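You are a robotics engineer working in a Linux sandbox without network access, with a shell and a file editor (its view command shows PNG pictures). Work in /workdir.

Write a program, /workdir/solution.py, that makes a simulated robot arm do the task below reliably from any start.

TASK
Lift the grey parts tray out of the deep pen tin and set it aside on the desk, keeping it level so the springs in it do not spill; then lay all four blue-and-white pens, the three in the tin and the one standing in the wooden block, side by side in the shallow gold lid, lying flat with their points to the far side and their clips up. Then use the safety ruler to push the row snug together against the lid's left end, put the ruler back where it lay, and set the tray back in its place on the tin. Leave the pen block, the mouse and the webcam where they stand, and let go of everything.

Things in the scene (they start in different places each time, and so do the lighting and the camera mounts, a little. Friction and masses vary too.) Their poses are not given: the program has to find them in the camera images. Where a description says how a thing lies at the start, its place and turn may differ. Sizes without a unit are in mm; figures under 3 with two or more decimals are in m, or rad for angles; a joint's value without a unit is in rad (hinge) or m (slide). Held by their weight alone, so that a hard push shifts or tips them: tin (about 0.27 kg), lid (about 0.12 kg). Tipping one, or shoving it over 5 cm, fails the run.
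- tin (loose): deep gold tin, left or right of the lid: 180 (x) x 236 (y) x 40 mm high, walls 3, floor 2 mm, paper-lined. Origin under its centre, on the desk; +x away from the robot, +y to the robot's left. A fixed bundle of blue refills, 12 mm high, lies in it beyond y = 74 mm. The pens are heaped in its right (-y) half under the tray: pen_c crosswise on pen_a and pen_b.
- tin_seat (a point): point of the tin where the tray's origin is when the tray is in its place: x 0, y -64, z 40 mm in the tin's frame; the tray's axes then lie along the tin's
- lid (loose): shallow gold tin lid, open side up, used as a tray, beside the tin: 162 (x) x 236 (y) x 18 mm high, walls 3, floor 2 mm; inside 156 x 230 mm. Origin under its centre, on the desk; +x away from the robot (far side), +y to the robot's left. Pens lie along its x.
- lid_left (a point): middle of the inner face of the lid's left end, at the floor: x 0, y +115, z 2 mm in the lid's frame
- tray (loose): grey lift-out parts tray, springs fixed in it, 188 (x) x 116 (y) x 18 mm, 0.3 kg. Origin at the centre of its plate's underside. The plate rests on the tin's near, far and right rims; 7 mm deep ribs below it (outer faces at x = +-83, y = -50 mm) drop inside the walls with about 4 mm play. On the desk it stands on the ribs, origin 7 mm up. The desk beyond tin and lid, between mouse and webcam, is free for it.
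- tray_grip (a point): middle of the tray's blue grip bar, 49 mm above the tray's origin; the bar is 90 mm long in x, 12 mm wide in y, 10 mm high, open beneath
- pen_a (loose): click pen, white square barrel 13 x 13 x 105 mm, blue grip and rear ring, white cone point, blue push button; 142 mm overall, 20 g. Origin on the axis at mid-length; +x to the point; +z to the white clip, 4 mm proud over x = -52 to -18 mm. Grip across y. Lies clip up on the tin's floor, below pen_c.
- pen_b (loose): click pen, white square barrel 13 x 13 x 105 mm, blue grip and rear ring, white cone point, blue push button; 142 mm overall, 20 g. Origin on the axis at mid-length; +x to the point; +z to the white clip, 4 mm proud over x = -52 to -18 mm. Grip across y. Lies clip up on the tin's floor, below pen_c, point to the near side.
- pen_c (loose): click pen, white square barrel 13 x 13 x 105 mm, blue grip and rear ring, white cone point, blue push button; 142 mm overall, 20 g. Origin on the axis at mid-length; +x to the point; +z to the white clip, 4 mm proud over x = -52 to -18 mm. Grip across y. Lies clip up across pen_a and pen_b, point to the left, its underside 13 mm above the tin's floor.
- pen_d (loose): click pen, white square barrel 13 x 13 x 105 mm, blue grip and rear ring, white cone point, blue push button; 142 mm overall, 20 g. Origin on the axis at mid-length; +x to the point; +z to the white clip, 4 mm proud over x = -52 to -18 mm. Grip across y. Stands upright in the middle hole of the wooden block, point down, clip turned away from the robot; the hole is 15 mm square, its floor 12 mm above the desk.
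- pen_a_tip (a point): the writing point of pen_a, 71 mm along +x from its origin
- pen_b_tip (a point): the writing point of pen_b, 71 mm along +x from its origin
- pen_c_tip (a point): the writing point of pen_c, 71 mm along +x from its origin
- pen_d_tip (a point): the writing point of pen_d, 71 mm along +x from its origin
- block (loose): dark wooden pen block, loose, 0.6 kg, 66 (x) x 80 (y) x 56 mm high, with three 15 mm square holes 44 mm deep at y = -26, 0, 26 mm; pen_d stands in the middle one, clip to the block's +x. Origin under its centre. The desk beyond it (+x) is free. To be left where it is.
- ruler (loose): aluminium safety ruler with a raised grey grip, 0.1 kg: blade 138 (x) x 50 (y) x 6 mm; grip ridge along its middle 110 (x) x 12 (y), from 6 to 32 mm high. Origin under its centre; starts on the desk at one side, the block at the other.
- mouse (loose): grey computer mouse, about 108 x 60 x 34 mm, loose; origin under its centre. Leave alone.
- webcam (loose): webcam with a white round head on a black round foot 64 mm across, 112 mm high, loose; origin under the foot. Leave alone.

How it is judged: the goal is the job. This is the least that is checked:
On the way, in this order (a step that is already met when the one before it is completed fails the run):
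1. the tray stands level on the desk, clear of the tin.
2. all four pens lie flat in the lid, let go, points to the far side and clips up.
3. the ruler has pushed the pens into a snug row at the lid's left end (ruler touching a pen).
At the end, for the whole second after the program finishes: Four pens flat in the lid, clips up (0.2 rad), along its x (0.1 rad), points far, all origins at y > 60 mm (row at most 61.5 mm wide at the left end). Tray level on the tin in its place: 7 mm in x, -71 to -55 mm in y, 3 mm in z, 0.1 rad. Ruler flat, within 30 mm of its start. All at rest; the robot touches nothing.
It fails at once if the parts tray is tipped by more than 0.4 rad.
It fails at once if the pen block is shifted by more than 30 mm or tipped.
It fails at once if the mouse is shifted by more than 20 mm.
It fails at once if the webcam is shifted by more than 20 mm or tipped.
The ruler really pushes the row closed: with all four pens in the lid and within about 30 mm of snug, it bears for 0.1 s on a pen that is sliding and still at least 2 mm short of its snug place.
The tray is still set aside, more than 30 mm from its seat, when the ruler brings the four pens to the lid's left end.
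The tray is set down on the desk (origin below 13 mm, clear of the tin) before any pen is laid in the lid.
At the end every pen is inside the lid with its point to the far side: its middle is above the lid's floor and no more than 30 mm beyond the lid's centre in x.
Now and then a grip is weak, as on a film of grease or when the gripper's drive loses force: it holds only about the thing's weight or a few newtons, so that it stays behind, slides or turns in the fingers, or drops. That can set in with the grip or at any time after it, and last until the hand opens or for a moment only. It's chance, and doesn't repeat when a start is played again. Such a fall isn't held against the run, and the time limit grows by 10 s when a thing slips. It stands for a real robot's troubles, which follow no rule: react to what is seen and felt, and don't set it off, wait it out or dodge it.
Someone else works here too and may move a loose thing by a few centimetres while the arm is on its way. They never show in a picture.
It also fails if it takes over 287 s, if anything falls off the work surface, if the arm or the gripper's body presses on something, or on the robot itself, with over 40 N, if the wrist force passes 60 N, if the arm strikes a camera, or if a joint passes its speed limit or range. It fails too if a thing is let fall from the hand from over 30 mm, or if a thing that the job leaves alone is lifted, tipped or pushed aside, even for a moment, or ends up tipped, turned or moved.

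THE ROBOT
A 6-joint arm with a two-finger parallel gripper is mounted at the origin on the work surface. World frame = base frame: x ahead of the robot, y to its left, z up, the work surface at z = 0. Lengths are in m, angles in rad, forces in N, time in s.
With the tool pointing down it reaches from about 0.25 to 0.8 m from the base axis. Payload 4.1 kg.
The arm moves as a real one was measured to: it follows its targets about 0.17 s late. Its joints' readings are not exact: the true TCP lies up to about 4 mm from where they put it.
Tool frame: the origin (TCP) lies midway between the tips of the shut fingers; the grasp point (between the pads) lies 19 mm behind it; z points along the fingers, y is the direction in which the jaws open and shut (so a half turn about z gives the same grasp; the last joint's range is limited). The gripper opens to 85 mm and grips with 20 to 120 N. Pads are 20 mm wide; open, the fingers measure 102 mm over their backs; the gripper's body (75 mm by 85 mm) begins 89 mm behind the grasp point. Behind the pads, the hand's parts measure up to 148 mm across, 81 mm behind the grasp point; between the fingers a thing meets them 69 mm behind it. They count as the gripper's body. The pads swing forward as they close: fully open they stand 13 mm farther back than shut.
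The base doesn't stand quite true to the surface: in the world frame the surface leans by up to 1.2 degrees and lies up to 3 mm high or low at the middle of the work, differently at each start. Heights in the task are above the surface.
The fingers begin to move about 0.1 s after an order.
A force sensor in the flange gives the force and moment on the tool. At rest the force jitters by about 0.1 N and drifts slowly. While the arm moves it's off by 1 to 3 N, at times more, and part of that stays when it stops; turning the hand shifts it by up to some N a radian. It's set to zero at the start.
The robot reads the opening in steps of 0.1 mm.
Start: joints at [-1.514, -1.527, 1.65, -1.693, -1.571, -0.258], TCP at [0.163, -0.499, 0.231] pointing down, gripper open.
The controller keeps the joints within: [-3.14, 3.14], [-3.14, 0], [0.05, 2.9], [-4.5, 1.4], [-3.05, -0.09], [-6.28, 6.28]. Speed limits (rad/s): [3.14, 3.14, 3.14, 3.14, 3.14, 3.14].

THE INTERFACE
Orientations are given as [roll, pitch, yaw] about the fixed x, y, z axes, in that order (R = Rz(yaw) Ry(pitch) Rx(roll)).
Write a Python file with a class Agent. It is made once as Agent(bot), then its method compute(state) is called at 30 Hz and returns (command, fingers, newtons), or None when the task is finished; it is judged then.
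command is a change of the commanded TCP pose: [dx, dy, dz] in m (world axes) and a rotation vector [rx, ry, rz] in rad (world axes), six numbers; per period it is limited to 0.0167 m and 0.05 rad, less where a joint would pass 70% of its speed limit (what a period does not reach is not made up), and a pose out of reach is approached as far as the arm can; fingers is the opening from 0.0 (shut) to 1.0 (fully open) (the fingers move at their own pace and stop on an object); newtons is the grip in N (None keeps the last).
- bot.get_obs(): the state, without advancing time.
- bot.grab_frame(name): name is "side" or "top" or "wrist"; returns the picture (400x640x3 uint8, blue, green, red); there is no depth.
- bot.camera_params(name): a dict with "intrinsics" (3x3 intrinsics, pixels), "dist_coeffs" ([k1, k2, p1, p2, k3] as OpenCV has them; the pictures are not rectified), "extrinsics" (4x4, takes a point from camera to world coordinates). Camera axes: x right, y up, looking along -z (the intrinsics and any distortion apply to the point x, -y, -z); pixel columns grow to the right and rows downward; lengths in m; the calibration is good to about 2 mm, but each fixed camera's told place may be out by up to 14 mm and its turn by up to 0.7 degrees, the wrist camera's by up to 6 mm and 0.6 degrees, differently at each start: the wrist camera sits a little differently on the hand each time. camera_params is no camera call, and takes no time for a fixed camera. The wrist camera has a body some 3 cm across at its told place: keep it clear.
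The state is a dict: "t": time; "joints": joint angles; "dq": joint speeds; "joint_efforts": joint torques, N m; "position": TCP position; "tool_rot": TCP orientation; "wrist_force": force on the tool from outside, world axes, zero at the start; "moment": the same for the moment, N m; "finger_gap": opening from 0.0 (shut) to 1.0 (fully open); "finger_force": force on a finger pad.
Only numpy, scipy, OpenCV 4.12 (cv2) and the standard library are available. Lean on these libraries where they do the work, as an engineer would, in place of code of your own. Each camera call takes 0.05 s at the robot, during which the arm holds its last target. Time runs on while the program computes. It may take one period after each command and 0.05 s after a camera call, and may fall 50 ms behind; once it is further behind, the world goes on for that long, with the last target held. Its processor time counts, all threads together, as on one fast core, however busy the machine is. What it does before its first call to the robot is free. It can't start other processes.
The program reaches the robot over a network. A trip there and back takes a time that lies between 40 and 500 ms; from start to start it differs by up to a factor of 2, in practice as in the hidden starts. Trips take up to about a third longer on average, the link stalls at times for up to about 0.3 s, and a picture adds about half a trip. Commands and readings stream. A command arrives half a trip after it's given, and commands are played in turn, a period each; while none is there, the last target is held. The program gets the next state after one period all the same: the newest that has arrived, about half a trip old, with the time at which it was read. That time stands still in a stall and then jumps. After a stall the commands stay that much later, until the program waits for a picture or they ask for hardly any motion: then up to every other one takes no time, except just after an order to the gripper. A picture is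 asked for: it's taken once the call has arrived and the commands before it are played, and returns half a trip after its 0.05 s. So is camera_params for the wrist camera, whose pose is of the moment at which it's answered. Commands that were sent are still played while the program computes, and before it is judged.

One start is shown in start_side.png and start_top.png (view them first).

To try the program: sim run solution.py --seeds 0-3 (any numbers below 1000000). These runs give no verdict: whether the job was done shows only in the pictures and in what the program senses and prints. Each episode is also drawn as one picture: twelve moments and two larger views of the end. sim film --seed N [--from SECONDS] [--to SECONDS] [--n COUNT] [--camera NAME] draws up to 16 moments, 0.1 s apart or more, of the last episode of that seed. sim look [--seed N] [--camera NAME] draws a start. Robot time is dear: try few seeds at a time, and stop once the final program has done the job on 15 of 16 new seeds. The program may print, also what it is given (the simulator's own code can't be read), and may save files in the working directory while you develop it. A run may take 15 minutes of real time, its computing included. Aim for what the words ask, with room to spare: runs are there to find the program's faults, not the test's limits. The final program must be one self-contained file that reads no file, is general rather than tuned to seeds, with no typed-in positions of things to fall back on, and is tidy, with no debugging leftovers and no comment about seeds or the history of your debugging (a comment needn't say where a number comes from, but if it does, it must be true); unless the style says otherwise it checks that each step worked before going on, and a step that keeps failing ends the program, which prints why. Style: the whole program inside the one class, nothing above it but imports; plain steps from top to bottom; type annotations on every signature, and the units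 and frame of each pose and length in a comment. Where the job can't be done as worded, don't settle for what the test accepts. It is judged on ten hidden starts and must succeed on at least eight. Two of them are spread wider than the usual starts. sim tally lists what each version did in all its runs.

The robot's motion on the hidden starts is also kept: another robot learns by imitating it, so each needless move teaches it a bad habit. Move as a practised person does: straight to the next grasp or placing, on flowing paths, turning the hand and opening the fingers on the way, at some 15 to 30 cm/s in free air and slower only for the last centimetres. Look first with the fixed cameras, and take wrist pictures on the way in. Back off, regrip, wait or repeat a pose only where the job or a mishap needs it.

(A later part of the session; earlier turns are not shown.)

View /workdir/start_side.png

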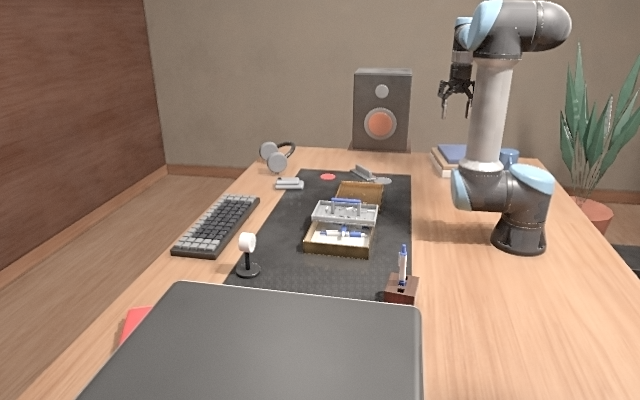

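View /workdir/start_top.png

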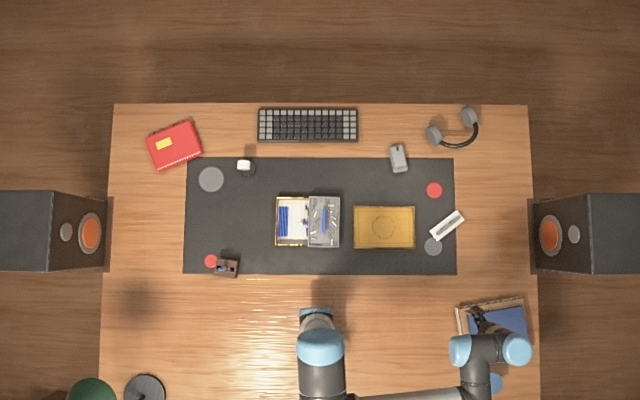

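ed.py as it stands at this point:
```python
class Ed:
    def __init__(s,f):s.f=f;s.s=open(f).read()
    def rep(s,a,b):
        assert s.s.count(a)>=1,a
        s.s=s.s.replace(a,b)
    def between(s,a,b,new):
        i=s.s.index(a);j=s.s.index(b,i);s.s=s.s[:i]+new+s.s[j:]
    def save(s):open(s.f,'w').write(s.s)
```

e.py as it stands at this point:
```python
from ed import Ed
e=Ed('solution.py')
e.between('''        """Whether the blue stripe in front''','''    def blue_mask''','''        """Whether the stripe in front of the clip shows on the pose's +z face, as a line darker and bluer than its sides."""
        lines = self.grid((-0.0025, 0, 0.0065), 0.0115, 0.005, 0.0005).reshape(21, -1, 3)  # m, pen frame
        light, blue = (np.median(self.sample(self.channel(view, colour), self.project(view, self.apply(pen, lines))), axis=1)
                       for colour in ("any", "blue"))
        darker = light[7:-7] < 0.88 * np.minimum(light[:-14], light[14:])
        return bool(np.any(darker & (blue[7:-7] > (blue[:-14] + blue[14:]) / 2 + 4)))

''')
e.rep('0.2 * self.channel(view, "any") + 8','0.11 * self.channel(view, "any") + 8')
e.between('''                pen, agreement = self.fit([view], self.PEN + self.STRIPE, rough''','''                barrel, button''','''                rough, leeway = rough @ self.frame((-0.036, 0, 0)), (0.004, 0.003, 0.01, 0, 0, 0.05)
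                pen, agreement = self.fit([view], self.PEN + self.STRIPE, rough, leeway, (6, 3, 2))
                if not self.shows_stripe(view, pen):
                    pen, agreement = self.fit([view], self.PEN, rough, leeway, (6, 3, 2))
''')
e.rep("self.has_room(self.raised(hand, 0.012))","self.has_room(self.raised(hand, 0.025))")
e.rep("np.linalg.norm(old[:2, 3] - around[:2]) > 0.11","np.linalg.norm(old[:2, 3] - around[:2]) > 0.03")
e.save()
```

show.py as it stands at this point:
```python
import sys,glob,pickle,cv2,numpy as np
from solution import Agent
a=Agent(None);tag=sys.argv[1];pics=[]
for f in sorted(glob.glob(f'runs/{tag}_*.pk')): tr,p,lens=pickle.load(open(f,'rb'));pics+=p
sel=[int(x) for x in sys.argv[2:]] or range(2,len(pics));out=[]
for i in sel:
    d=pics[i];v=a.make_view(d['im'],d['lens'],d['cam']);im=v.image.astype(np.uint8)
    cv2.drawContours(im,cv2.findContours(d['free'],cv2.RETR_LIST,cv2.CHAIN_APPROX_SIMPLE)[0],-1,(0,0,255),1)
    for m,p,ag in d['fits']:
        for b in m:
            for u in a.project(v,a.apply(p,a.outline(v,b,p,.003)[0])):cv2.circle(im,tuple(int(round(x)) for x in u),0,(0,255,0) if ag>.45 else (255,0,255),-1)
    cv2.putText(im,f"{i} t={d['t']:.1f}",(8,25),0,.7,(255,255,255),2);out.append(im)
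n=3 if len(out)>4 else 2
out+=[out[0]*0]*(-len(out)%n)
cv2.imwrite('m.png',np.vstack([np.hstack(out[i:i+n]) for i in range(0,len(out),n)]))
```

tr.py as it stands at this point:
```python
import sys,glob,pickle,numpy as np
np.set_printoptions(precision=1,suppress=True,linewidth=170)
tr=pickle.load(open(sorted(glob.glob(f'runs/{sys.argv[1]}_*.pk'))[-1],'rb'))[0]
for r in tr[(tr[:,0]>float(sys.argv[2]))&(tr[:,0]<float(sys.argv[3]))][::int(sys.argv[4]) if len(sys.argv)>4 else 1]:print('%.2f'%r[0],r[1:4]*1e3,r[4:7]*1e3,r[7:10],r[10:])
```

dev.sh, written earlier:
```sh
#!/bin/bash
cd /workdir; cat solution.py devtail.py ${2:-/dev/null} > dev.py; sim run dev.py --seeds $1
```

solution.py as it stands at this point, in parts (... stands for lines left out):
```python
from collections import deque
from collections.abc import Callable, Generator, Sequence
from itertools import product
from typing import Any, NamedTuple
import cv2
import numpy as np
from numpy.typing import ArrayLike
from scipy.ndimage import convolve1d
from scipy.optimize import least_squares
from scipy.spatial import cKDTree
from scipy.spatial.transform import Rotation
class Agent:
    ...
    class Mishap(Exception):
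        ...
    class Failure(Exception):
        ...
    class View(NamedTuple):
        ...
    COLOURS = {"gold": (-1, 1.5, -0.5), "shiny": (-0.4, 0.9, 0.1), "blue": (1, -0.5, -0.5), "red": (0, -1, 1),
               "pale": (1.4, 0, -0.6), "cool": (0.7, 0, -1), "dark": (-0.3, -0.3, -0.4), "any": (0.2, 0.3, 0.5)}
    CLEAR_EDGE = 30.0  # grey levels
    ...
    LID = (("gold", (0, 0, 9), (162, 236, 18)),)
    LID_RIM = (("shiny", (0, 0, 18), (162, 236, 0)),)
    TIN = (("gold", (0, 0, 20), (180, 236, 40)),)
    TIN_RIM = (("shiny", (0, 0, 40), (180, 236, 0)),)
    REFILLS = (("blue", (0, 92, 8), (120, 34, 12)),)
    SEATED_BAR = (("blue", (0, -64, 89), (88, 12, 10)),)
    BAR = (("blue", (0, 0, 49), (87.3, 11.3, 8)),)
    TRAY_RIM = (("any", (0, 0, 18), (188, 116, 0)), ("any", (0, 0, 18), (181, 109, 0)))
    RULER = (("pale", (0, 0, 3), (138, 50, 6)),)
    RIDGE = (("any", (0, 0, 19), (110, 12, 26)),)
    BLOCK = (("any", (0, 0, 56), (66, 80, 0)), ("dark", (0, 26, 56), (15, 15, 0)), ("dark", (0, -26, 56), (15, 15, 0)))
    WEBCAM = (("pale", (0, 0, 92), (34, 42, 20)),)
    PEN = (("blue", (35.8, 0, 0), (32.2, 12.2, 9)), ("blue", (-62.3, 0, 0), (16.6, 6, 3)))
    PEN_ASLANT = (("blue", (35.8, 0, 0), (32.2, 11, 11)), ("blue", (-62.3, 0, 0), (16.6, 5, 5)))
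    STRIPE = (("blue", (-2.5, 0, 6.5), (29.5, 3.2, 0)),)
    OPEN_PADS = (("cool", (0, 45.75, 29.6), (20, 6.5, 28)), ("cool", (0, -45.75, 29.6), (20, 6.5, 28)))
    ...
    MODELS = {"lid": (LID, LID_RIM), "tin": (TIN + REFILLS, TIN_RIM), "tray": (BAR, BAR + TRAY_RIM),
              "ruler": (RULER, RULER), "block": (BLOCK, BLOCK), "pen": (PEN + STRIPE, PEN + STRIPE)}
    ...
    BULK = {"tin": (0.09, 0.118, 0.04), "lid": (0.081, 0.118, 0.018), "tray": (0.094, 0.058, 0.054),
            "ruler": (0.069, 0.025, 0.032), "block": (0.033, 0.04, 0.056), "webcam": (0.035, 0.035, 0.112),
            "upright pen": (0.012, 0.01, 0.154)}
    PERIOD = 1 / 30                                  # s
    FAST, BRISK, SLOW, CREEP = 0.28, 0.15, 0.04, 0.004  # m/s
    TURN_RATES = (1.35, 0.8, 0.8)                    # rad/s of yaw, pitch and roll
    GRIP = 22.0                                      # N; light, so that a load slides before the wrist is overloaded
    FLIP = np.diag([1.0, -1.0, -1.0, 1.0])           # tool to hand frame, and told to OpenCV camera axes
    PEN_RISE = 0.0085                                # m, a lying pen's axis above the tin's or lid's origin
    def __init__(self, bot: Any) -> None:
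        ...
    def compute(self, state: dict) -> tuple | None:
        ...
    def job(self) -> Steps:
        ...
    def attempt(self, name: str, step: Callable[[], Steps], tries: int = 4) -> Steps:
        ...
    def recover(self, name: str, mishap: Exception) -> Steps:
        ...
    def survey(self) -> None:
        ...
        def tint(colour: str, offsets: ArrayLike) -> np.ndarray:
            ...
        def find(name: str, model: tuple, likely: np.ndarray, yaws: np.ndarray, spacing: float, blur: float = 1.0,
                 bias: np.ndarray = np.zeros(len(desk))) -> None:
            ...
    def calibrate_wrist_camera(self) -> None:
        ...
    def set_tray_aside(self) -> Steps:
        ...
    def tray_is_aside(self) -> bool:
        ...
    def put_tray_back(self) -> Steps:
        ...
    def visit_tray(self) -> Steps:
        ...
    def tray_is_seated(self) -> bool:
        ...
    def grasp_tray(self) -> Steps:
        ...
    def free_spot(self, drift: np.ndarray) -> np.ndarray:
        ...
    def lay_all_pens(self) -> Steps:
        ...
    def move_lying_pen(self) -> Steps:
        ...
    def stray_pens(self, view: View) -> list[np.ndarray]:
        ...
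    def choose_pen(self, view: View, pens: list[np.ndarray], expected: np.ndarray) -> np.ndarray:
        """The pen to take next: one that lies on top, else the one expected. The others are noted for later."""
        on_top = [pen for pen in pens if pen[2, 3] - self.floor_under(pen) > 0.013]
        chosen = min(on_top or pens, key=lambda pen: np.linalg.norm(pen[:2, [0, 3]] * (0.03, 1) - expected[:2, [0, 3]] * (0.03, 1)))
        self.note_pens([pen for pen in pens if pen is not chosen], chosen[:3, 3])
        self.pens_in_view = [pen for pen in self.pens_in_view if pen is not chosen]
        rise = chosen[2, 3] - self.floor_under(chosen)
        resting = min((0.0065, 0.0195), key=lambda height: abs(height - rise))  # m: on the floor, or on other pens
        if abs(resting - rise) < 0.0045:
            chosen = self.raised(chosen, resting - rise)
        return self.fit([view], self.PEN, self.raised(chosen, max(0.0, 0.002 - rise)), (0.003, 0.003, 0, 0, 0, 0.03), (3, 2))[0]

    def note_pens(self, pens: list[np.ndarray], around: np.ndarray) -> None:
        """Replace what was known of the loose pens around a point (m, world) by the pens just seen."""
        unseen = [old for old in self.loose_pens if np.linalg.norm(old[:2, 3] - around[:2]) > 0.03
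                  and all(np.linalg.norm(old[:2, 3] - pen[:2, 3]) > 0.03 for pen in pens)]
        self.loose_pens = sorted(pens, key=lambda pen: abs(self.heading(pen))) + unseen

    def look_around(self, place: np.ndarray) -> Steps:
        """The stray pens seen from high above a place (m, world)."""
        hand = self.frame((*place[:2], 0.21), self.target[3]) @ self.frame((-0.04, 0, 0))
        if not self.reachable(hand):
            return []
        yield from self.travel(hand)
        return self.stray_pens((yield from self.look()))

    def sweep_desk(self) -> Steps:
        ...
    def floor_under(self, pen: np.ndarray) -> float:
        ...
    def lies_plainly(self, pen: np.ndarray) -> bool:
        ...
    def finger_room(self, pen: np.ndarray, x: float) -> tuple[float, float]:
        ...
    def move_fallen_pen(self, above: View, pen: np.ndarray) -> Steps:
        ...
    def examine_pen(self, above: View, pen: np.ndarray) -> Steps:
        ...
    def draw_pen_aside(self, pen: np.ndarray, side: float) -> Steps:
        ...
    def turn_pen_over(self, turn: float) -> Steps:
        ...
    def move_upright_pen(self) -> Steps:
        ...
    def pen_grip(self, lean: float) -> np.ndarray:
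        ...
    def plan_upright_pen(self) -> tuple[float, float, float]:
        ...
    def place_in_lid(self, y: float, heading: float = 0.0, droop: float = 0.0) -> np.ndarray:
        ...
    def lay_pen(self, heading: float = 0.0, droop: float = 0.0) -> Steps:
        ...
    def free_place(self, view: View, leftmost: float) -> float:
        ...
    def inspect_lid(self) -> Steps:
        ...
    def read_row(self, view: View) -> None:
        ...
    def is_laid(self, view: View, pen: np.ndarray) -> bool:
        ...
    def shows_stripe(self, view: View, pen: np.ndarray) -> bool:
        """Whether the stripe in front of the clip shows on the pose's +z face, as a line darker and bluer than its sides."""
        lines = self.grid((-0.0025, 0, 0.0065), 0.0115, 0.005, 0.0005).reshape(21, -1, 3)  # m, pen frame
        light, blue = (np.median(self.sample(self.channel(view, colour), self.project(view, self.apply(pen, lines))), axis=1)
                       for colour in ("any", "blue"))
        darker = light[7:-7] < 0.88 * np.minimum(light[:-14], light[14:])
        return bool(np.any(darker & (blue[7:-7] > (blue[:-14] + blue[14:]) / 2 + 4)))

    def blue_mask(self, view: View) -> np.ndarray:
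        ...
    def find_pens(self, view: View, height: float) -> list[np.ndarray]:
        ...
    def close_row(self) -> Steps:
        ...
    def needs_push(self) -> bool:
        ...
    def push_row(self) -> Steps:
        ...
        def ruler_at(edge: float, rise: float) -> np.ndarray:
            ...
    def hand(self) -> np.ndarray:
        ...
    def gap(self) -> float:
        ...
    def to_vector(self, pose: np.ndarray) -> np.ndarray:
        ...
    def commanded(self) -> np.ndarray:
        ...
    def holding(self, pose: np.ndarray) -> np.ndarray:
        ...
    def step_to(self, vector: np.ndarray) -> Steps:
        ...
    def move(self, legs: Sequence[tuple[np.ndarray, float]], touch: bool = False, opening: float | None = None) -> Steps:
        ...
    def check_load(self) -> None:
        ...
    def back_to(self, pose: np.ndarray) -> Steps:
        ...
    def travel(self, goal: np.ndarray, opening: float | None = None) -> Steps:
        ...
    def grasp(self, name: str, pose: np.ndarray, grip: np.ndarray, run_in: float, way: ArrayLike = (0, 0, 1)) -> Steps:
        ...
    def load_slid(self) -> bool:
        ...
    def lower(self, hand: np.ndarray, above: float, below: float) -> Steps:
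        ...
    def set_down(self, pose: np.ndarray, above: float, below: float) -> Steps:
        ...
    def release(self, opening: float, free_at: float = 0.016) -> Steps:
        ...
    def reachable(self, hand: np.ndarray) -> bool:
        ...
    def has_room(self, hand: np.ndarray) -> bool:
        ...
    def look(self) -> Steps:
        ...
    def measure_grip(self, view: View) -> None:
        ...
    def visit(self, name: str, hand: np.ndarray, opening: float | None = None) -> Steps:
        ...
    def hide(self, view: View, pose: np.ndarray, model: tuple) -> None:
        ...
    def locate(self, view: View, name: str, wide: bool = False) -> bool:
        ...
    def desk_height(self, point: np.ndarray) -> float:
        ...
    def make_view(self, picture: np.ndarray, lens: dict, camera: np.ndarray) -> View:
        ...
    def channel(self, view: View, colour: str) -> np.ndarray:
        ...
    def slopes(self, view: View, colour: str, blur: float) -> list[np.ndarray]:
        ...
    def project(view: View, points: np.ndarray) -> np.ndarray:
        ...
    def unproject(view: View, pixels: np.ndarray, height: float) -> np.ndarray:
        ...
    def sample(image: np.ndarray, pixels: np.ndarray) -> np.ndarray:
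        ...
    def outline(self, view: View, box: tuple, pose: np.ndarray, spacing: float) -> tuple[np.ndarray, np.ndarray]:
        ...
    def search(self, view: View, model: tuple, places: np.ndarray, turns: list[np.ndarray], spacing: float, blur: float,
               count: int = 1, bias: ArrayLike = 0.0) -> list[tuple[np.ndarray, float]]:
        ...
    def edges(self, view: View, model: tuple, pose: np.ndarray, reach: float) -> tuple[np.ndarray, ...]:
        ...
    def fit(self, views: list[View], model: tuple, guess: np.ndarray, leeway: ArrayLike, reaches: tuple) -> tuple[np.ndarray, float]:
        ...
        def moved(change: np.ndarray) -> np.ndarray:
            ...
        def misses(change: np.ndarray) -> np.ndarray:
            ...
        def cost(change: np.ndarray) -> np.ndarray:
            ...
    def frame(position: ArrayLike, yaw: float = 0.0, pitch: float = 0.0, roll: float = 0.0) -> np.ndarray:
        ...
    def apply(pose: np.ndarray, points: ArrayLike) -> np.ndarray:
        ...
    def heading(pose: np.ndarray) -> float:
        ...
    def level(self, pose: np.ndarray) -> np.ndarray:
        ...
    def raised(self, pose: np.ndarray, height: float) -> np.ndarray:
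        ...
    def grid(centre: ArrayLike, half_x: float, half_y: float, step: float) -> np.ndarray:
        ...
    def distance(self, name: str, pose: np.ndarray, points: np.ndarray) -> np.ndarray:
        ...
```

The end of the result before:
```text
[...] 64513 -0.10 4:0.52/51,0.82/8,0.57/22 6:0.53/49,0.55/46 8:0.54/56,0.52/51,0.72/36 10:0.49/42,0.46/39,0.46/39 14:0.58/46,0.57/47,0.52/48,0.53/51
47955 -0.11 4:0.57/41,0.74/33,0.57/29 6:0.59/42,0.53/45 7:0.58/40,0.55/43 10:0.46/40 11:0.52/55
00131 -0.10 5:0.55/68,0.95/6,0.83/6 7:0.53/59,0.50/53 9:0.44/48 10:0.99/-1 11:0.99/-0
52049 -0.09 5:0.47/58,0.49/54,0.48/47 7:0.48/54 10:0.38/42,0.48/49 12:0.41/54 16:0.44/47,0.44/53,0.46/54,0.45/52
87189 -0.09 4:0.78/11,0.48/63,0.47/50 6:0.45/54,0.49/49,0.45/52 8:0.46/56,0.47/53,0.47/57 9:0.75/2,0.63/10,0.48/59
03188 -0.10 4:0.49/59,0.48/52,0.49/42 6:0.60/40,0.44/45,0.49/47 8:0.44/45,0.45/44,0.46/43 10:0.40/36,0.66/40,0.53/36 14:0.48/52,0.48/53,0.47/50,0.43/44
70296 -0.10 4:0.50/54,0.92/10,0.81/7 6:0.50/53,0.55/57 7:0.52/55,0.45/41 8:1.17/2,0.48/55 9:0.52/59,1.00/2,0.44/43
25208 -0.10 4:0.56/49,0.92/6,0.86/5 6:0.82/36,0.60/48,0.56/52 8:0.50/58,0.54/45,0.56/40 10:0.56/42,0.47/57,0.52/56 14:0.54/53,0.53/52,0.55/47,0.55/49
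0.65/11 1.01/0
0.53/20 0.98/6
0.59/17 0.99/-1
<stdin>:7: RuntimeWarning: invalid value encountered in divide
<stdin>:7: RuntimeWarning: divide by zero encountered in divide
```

```bash
cd /workdir && cat > e.py <<'E'
from ed import Ed
e=Ed('solution.py')
e.rep("/ 2 + 4)))","/ 2 + 6)))")
e.between('''    def note_pens''','''    def look_around''','')
e.rep('''        self.note_pens([pen for pen in pens if pen is not chosen], chosen[:3, 3])
''','''        unseen = [old for old in self.loose_pens if all(np.linalg.norm(old[:2, 3] - pen[:2, 3]) > 0.05 for pen in pens)]
        self.loose_pens = sorted((pen for pen in pens if pen is not chosen), key=lambda pen: abs(self.heading(pen))) + unseen
''')
e.rep('''        on_top = [pen for pen in pens if pen[2, 3] - self.floor_under(pen) > 0.013]
        chosen = min(on_top or pens,''','''        near = [pen for pen in pens if np.linalg.norm(pen[:2, 3] - expected[:2, 3]) < 0.1] or pens
        on_top = [pen for pen in near if pen[2, 3] - self.floor_under(pen) > 0.013]
        chosen = min(on_top or near,''')
e.save()
E
python3 e.py; ./dev.sh 9-11 x.py
```

```text
seed 9: ran (111.42 s, 1.16 s of it while the program computed)
  peaks (forces smoothed over 0.04 s; joint_speed as a share of its limit): {'wrist_N': 8.97, 'joint_speed': 0.67}; upsets: ['lid was moved 22 mm at 15.7 s']
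  printed:
    tag 47955
    will drop ('pen', 4) 35
    40.7 s, laying the pens: the pen slipped out of the fingers
    45.8 examine [ 337.3 -238.    11.9   -0.    -0.5   -6. ] 1.0
    51.9 s, laying the pens: the pen slipped out of the fingers
    55.4 examine [ 337.4 -237.5   11.7   -0.    -0.5   -5.2] 1.0
    71.6 examine [ 553.7  167.2   46.2    0.    -1.4 -132.4] 0
    ['  96.1 ROW [ 70.1 108.7  82.3  95.5] 0', ' 103.3 SEAT [206.5 -76.    8.1  -0.6  -0.7  -0.1]', ' 110.0 SEAT [  0.5 -61.9  40.1  -0.6  -0.    0. ]'] ['-0.0', '0.3', '0.3']
seed 10: ran (117.97 s, 1.36 s of it while the program computed)
  peaks (forces smoothed over 0.04 s; joint_speed as a share of its limit): {'wrist_N': 16.87, 'joint_speed': 0.59}
  printed:
    tag 70296
    will drop ('pen', 2) 49
    24.2 s, laying the pens: the pen slipped out of the fingers
    28.1 examine [461.6 140.5  19.7   0.    8.    7.9] -1.0
    44.0 examine [574.5 -20.2  50.8   0.    0.4 131.1] -1.0
    58.8 examine [574.8 -17.4  51.3   0.   -0.2 131.4] 0
    [' 102.3 ROW [109.   70.8  83.   95.4] 0', ' 109.4 SEAT [-215.1  -62.2    7.3   -0.    -0.2   -0.2]', ' 116.6 SEAT [  1.3 -61.3  37.4   0.4   0.2   0. ]'] ['-0.6', '0.2', '-2.3']
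seed 11: ran (165.78 s, 4.58 s of it while the program computed)
  peaks (forces smoothed over 0.04 s; joint_speed as a share of its limit): {'wrist_N': 16.67, 'joint_speed': 0.59}
  printed:
    tag 00131
    will drop ('pen', 3) 41
    35.0 s, laying the pens: the pen slipped out of the fingers
    38.6 s, laying the pens: no loose pen is to be seen here
    78.0 s, laying the pens: the loose pen cannot be made out
    92.5 s, laying the pens: the loose pen cannot be made out
    107.2 s, laying the pens: the loose pen cannot be made out
    125.0 s, laying the pens: the loose pen cannot be made out
    142.8 s, laying the pens: no loose pen is to be seen here
    146.6 s, laying the pens: no loose pen is to be seen here
    150.2 s, laying the pens: no loose pen is to be seen here
    164.2 s, laying the pens: the loose pen cannot be made out
    Stopped at 164.0 s: the four pens could not be laid in the lid
    ['  52.6 ROW [92.9 64.3 35.7] 0', ' 109.9 ROW [92.7 64.3 35.7] 0', ' 127.7 ROW [92.7 64.3 35.7] 0'] ['-0.5']
seed 9 drawn, picture: /workdir/pics/film_30_9.png
seed 10 drawn, picture: /workdir/pics/film_30_10.png
seed 11 drawn, picture: /workdir/pics/film_30_11.png
3 run
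```

```bash
cd /workdir && grep -v "room\|locate" runs/00131.log | awk '$1>33 && $1<95' | cut -c1-110; python3 show.py 00131 9 10 11 15 16 17 18 19 20 21 22 23; python3 tr.py 47955 50.8 52 3
```

View /workdir/m.png

```text
  33.2 GRASP pen [ 460.8 -244.9    4.4    0.     0.  -174.2] 10.9 25
  35.0 MISHAP laying the pens the pen slipped out of the fingers
  35.0 RELEASE [442.7 -36.7  72.9   0.    0.  -76.1]
  37.2 LOOK 9 [ 457.   -62.9   99.2   -0.    -0.  -104.5] gap 23.9
  38.6 LOOK 10 [ 458.3  -58.1  210.     0.    -0.  -104.5] gap 23.9
  38.6 MISHAP laying the pens no loose pen is to be seen here
  38.6 RELEASE [ 458.3  -58.1  210.     0.    -0.  -104.5]
  42.0 LOOK 11 [408.7 413.8 175.   -0.   50.   17.2] gap 30.0
  42.0    fit move_upright_pen  [ 404.3  412.6   81.3 -104.5   89.5  -91.2] 0.87
  43.7 GRASP pen [402.6 411.2  76.1  -0.   50.   13.3] 10.8 25
  47.4    inhand [-2.6 -0.1 -1.2 -0.1 40.  -0.2] 0.89 was [-4.1  0.   0.1  0.  40.   0. ]
  47.4    inhand [-3.3  0.  -6.5 -0.2 39.1 -0.2] 1.0 was [ -5.9  -0.1 -13.3  -0.1  34.3  -0.2]
  47.4 LOOK 12 [431.8 118.   86.9  -0.  -40.   -4. ] gap 10.5
  50.0 RELEASE [465.8 113.6  10.    0.  -40.   -4.2]
  52.6 LOOK 13 [408.7 101.7 112.9   0.   -0.   -4.3] gap 30.0
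  52.6    fit find_pens  [468.  170.5   3.6   0.    0.   -3.8] 0.99
  52.6    fit find_pens  [466.4 142.    4.7   0.    0.   -3.7] 0.99
  52.6    fit find_pens  [463.4 113.6   4.8   0.    0.   -4. ] 0.99
  52.6 ROW [92.9 64.3 35.7] 0
  55.0 LOOK 14 [ 423.  -238.2  210.     0.     0.    -4.3] gap 30.0
  55.0    fit find_pens  [ 419.9 -156.    14.1    0.     0.    71.4] 0.54
  58.4 LOOK 15 [360.2 413.5 210.   -0.   -0.   -4.3] gap 30.0
  58.4    fit find_pens  [465.5 140.5   4.8   0.    0.   -4. ] 0.96
  58.4    fit find_pens  [480.7 134.5   0.7   0.    0.   -1.1] 0.41
  58.4    fit find_pens  [480.7 134.5   0.7   0.    0.   -1.1] 0.41
  58.4    fit find_pens  [480.7 134.5   0.7   0.    0.   -1.1] 0.41
  58.4    fit find_pens  [467.2 168.1   3.3   0.    0.   -4. ] 0.96
  58.4    fit find_pens  [462.3 112.3   5.2   0.    0.   -4.1] 0.95
  58.4    fit find_pens  [478.4 106.2   1.6   0.    0.   -1.2] 0.49
  58.4    fit find_pens  [478.4 106.3   1.5   0.    0.   -1.1] 0.53
  58.4    fit find_pens  [478.4 106.2   1.6   0.    0.   -1.2] 0.49
  58.4    fit find_pens  [478.4 106.3   1.5   0.    0.   -1.1] 0.53
  58.4    fit find_pens  [478.4 106.2   1.6   0.    0.   -1.2] 0.49
  58.4    fit find_pens  [478.4 106.3   1.5   0.    0.   -1.1] 0.53
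  60.9 LOOK 16 [421.7  80.9 210.   -0.   -0.   -4.3] gap 30.0
  60.9    fit find_pens  [467.9 169.7   4.    0.    0.   -3.7] 0.99
  60.9    fit find_pens  [466.2 141.7   3.3   0.    0.   -3.7] 0.97
  60.9    fit find_pens  [463.  113.1   4.2   0.    0.   -4. ] 0.99
  63.4 LOOK 17 [ 621.8 -240.7  210.     0.     0.    -4.3] gap 30.0
  63.4    fit find_pens  [469.2 132.2  12.2   0.    0.   -5. ] 0.84
  63.4    fit find_pens  [466.7 104.3  12.9   0.    0.   -5.3] 0.72
  63.4    fit find_pens  [467.7 102.5  14.8   0.    0.   -5. ] 0.76
  63.4    fit find_pens  [467.7 102.5  14.8   0.    0.   -5. ] 0.76
  63.4    fit find_pens  [467.7 102.5  14.8   0.    0.   -5. ] 0.76
  66.2 LOOK 18 [432.9 105.5  89.8   0.   -0.   -5. ] gap 23.9
  66.2    fit find_pens  [468.2 170.1   5.5   0.    0.   -3.7] 0.98
  66.2    fit find_pens  [466.5 141.4   8.8   0.    0.   -3.6] 1.0
  66.2    fit find_pens  [463.3 113.6   7.8   0.    0.   -4. ] 0.95
  67.7 LOOK 19 [427.8 106.  209.9  -0.   -0.   -5. ] gap 23.9
  67.7    fit find_pens  [465.8 141.7   4.6   0.    0.   -3.8] 0.99
  67.7    fit find_pens  [467.5 170.1   3.1   0.    0.   -3.8] 0.99
  67.7    fit find_pens  [463.2 113.2   5.2   0.    0.   -3.9] 0.98
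  67.7    fit find_pens  [ 426.6 -203.6    8.2    0.     0.    87.9] 0.43
  67.7    fit find_pens  [ 426.6 -203.6    8.2    0.     0.    87.9] 1.0
  70.2 LOOK 20 [ 425.3 -238.6   83.3    0.    -0.    87.9] gap 23.9
  70.2    fit find_pens  [ 444.9 -100.9   58.8    0.     0.   -99.7] 0.97
  70.2    fit find_pens  [ 444.7 -100.9   58.9    0.     0.   -99.3] 1.0
  70.2    fit choose_pen  [ 445.1 -101.    58.9    0.     0.   -99.9] 1.0
  73.8 LOOK 21 [451.1 -66.5 133.9  -0.    0.  -99.9] gap 23.9
  73.8    fit find_pens  [ 444.8  -96.1   52.7    0.     0.  -100. ] 0.56
  75.1 LOOK 22 [452.  -61.6 210.    0.   -0.  -99.9] gap 23.9
  75.1    fit find_pens  [ 444.4  -94.7   40.4    0.     0.  -100.7] 0.63
  75.1    fit find_pens  [461.7 114.3  12.2   0.    0.   -5.9] 0.88
  76.6 LOOK 23 [ 450.9  -60.3  115.5   -0.     0.  -100.7] gap 23.9
  78.0 LOOK 24 [ 451.8  -55.4  209.9    0.     0.  -100.7] gap 23.9
  78.0    fit find_pens  [ 444.4  -94.7   39.2    0.     0.  -100.7] 0.63
  78.0    fit find_pens  [461.7 114.2  11.9   0.    0.   -5.2] 0.89
  78.0    fit find_pens  [535.6 135.   13.8   0.    0.  175.8] 1.0
  78.0    fit find_pens  [535.6 135.   13.8   0.    0.  175.8] 1.0
  78.0 MISHAP laying the pens the loose pen cannot be made out
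  78.0 RELEASE [ 451.8  -55.4  209.9    0.     0.  -100.7]
  80.7 LOOK 25 [432.8 105.6  89.8  -0.    0.   -5. ] gap 23.9
  80.7    fit find_pens  [468.2 170.    5.7   0.    0.   -3.7] 0.97
  80.7    fit find_pens  [466.7 141.5   8.2   0.    0.   -3.6] 0.91
  80.7    fit find_pens  [463.6 113.6   7.4   0.    0.   -4. ] 0.99
  82.2 LOOK 26 [427.9 106.  210.    0.   -0.   -5. ] gap 23.9
  82.2    fit find_pens  [465.9 141.7   4.8   0.    0.   -3.9] 0.99
  82.2    fit find_pens  [467.5 170.1   3.1   0.    0.   -3.8] 0.99
  82.2    fit find_pens  [463.1 113.3   5.8   0.    0.   -3.9] 0.98
  82.2    fit find_pens  [ 426.1 -203.8    7.9    0.     0.    87.3] 0.43
  82.2    fit find_pens  [ 426.1 -203.8    7.9    0.     0.    87.3] 1.0
  84.7 LOOK 27 [ 424.4 -238.8   82.9   -0.     0.    87.3] gap 23.9
  84.7    fit find_pens  [ 444.5 -100.8   58.5    0.     0.   -98.9] 1.0
  84.7    fit find_pens  [ 444.4 -100.9   58.3    0.     0.   -98.6] 1.0
  84.7    fit choose_pen  [ 444.8 -100.8   58.3    0.     0.   -99.4] 1.0
  88.3 LOOK 28 [450.5 -66.3 133.3  -0.    0.  -99.4] gap 23.9
  88.3    fit find_pens  [444.7 -96.1  53.8   0.    0.  -99.7] 0.56
  89.6 LOOK 29 [451.3 -61.4 210.    0.   -0.  -99.4] gap 23.9
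  89.6    fit find_pens  [ 444.2  -94.6   39.5    0.     0.  -100.2] 0.63
  89.6    fit find_pens  [461.9 113.2  10.    0.    0.   -2.2] 0.87
  91.1 LOOK 30 [ 450.4  -60.2  114.6   -0.     0.  -100.2] gap 23.9
  92.5 LOOK 31 [ 451.3  -55.3  209.9    0.    -0.  -100.2] gap 23.9
  92.5    fit find_pens  [ 444.4  -94.7   41.3    0.     0.  -100.6] 0.63
  92.5    fit find_pens  [461.8 114.   11.6   0.    0.   -4.6] 0.88
  92.5    fit find_pens  [535.7 135.5  12.5   0.    0.  175.2] 1.0
  92.5    fit find_pens  [535.7 135.5  12.5   0.    0.  175.2] 1.0
  92.5 MISHAP laying the pens the loose pen cannot be made out
  92.5 RELEASE [ 451.3  -55.3  209.9    0.    -0.  -100.2]
50.83 [ 337.3 -238.     8.6] [ 337.3 -238.     7.7] [-1.4  2.8 -0. ] [20.1  0.  20. ]
50.93 [ 337.3 -238.     8.2] [ 337.3 -238.     7.7] [-1.5  2.5 -0.5] [20.1  0.  20. ]
51.03 [ 337.3 -238.     7.9] [ 337.3 -238.     7.7] [-1.1  2.4 -0.2] [20.1  0.   0. ]
51.13 [ 337.3 -238.     7.8] [ 337.3 -238.     7.7] [-1.3  2.4 -0.4] [20.1  0.   0. ]
51.23 [ 337.3 -238.     7.7] [ 337.3 -238.     7.7] [-1.3  2.3 -0.4] [19.5  0.   0. ]
51.33 [ 337.4 -238.1    7.8] [ 337.3 -238.     7.9] [-1.7  2.6  2.3] [10.9 25.   0. ]
51.43 [ 337.4 -238.1    7.8] [ 337.3 -238.    10.7] [-1.8  2.7  3.1] [10.9 25.   0. ]
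51.53 [ 337.4 -238.1    7.8] [ 337.3 -238.    19.2] [-1.1  2.5 -0.9] [12.2 12.1  0. ]
51.63 [ 337.3 -237.9    8.3] [ 337.3 -238.    32.7] [-1.1  2.2 -0.7] [12.7  2.2  0. ]
51.73 [ 337.2 -237.8   11.6] [ 337.3 -238.    47.7] [-0.7  2.3 -1. ] [12.9  1.3  0. ]
51.83 [ 337.2 -237.9   19.5] [ 337.4 -237.9   62.6] [-1.7  3.2 -1.9] [12.9  0.5  0. ]
51.93 [ 337.4 -238.    31.5] [ 337.6 -237.5   67.3] [-0.4  3.7 -1.2] [ 0.1  0.  24. ]
```

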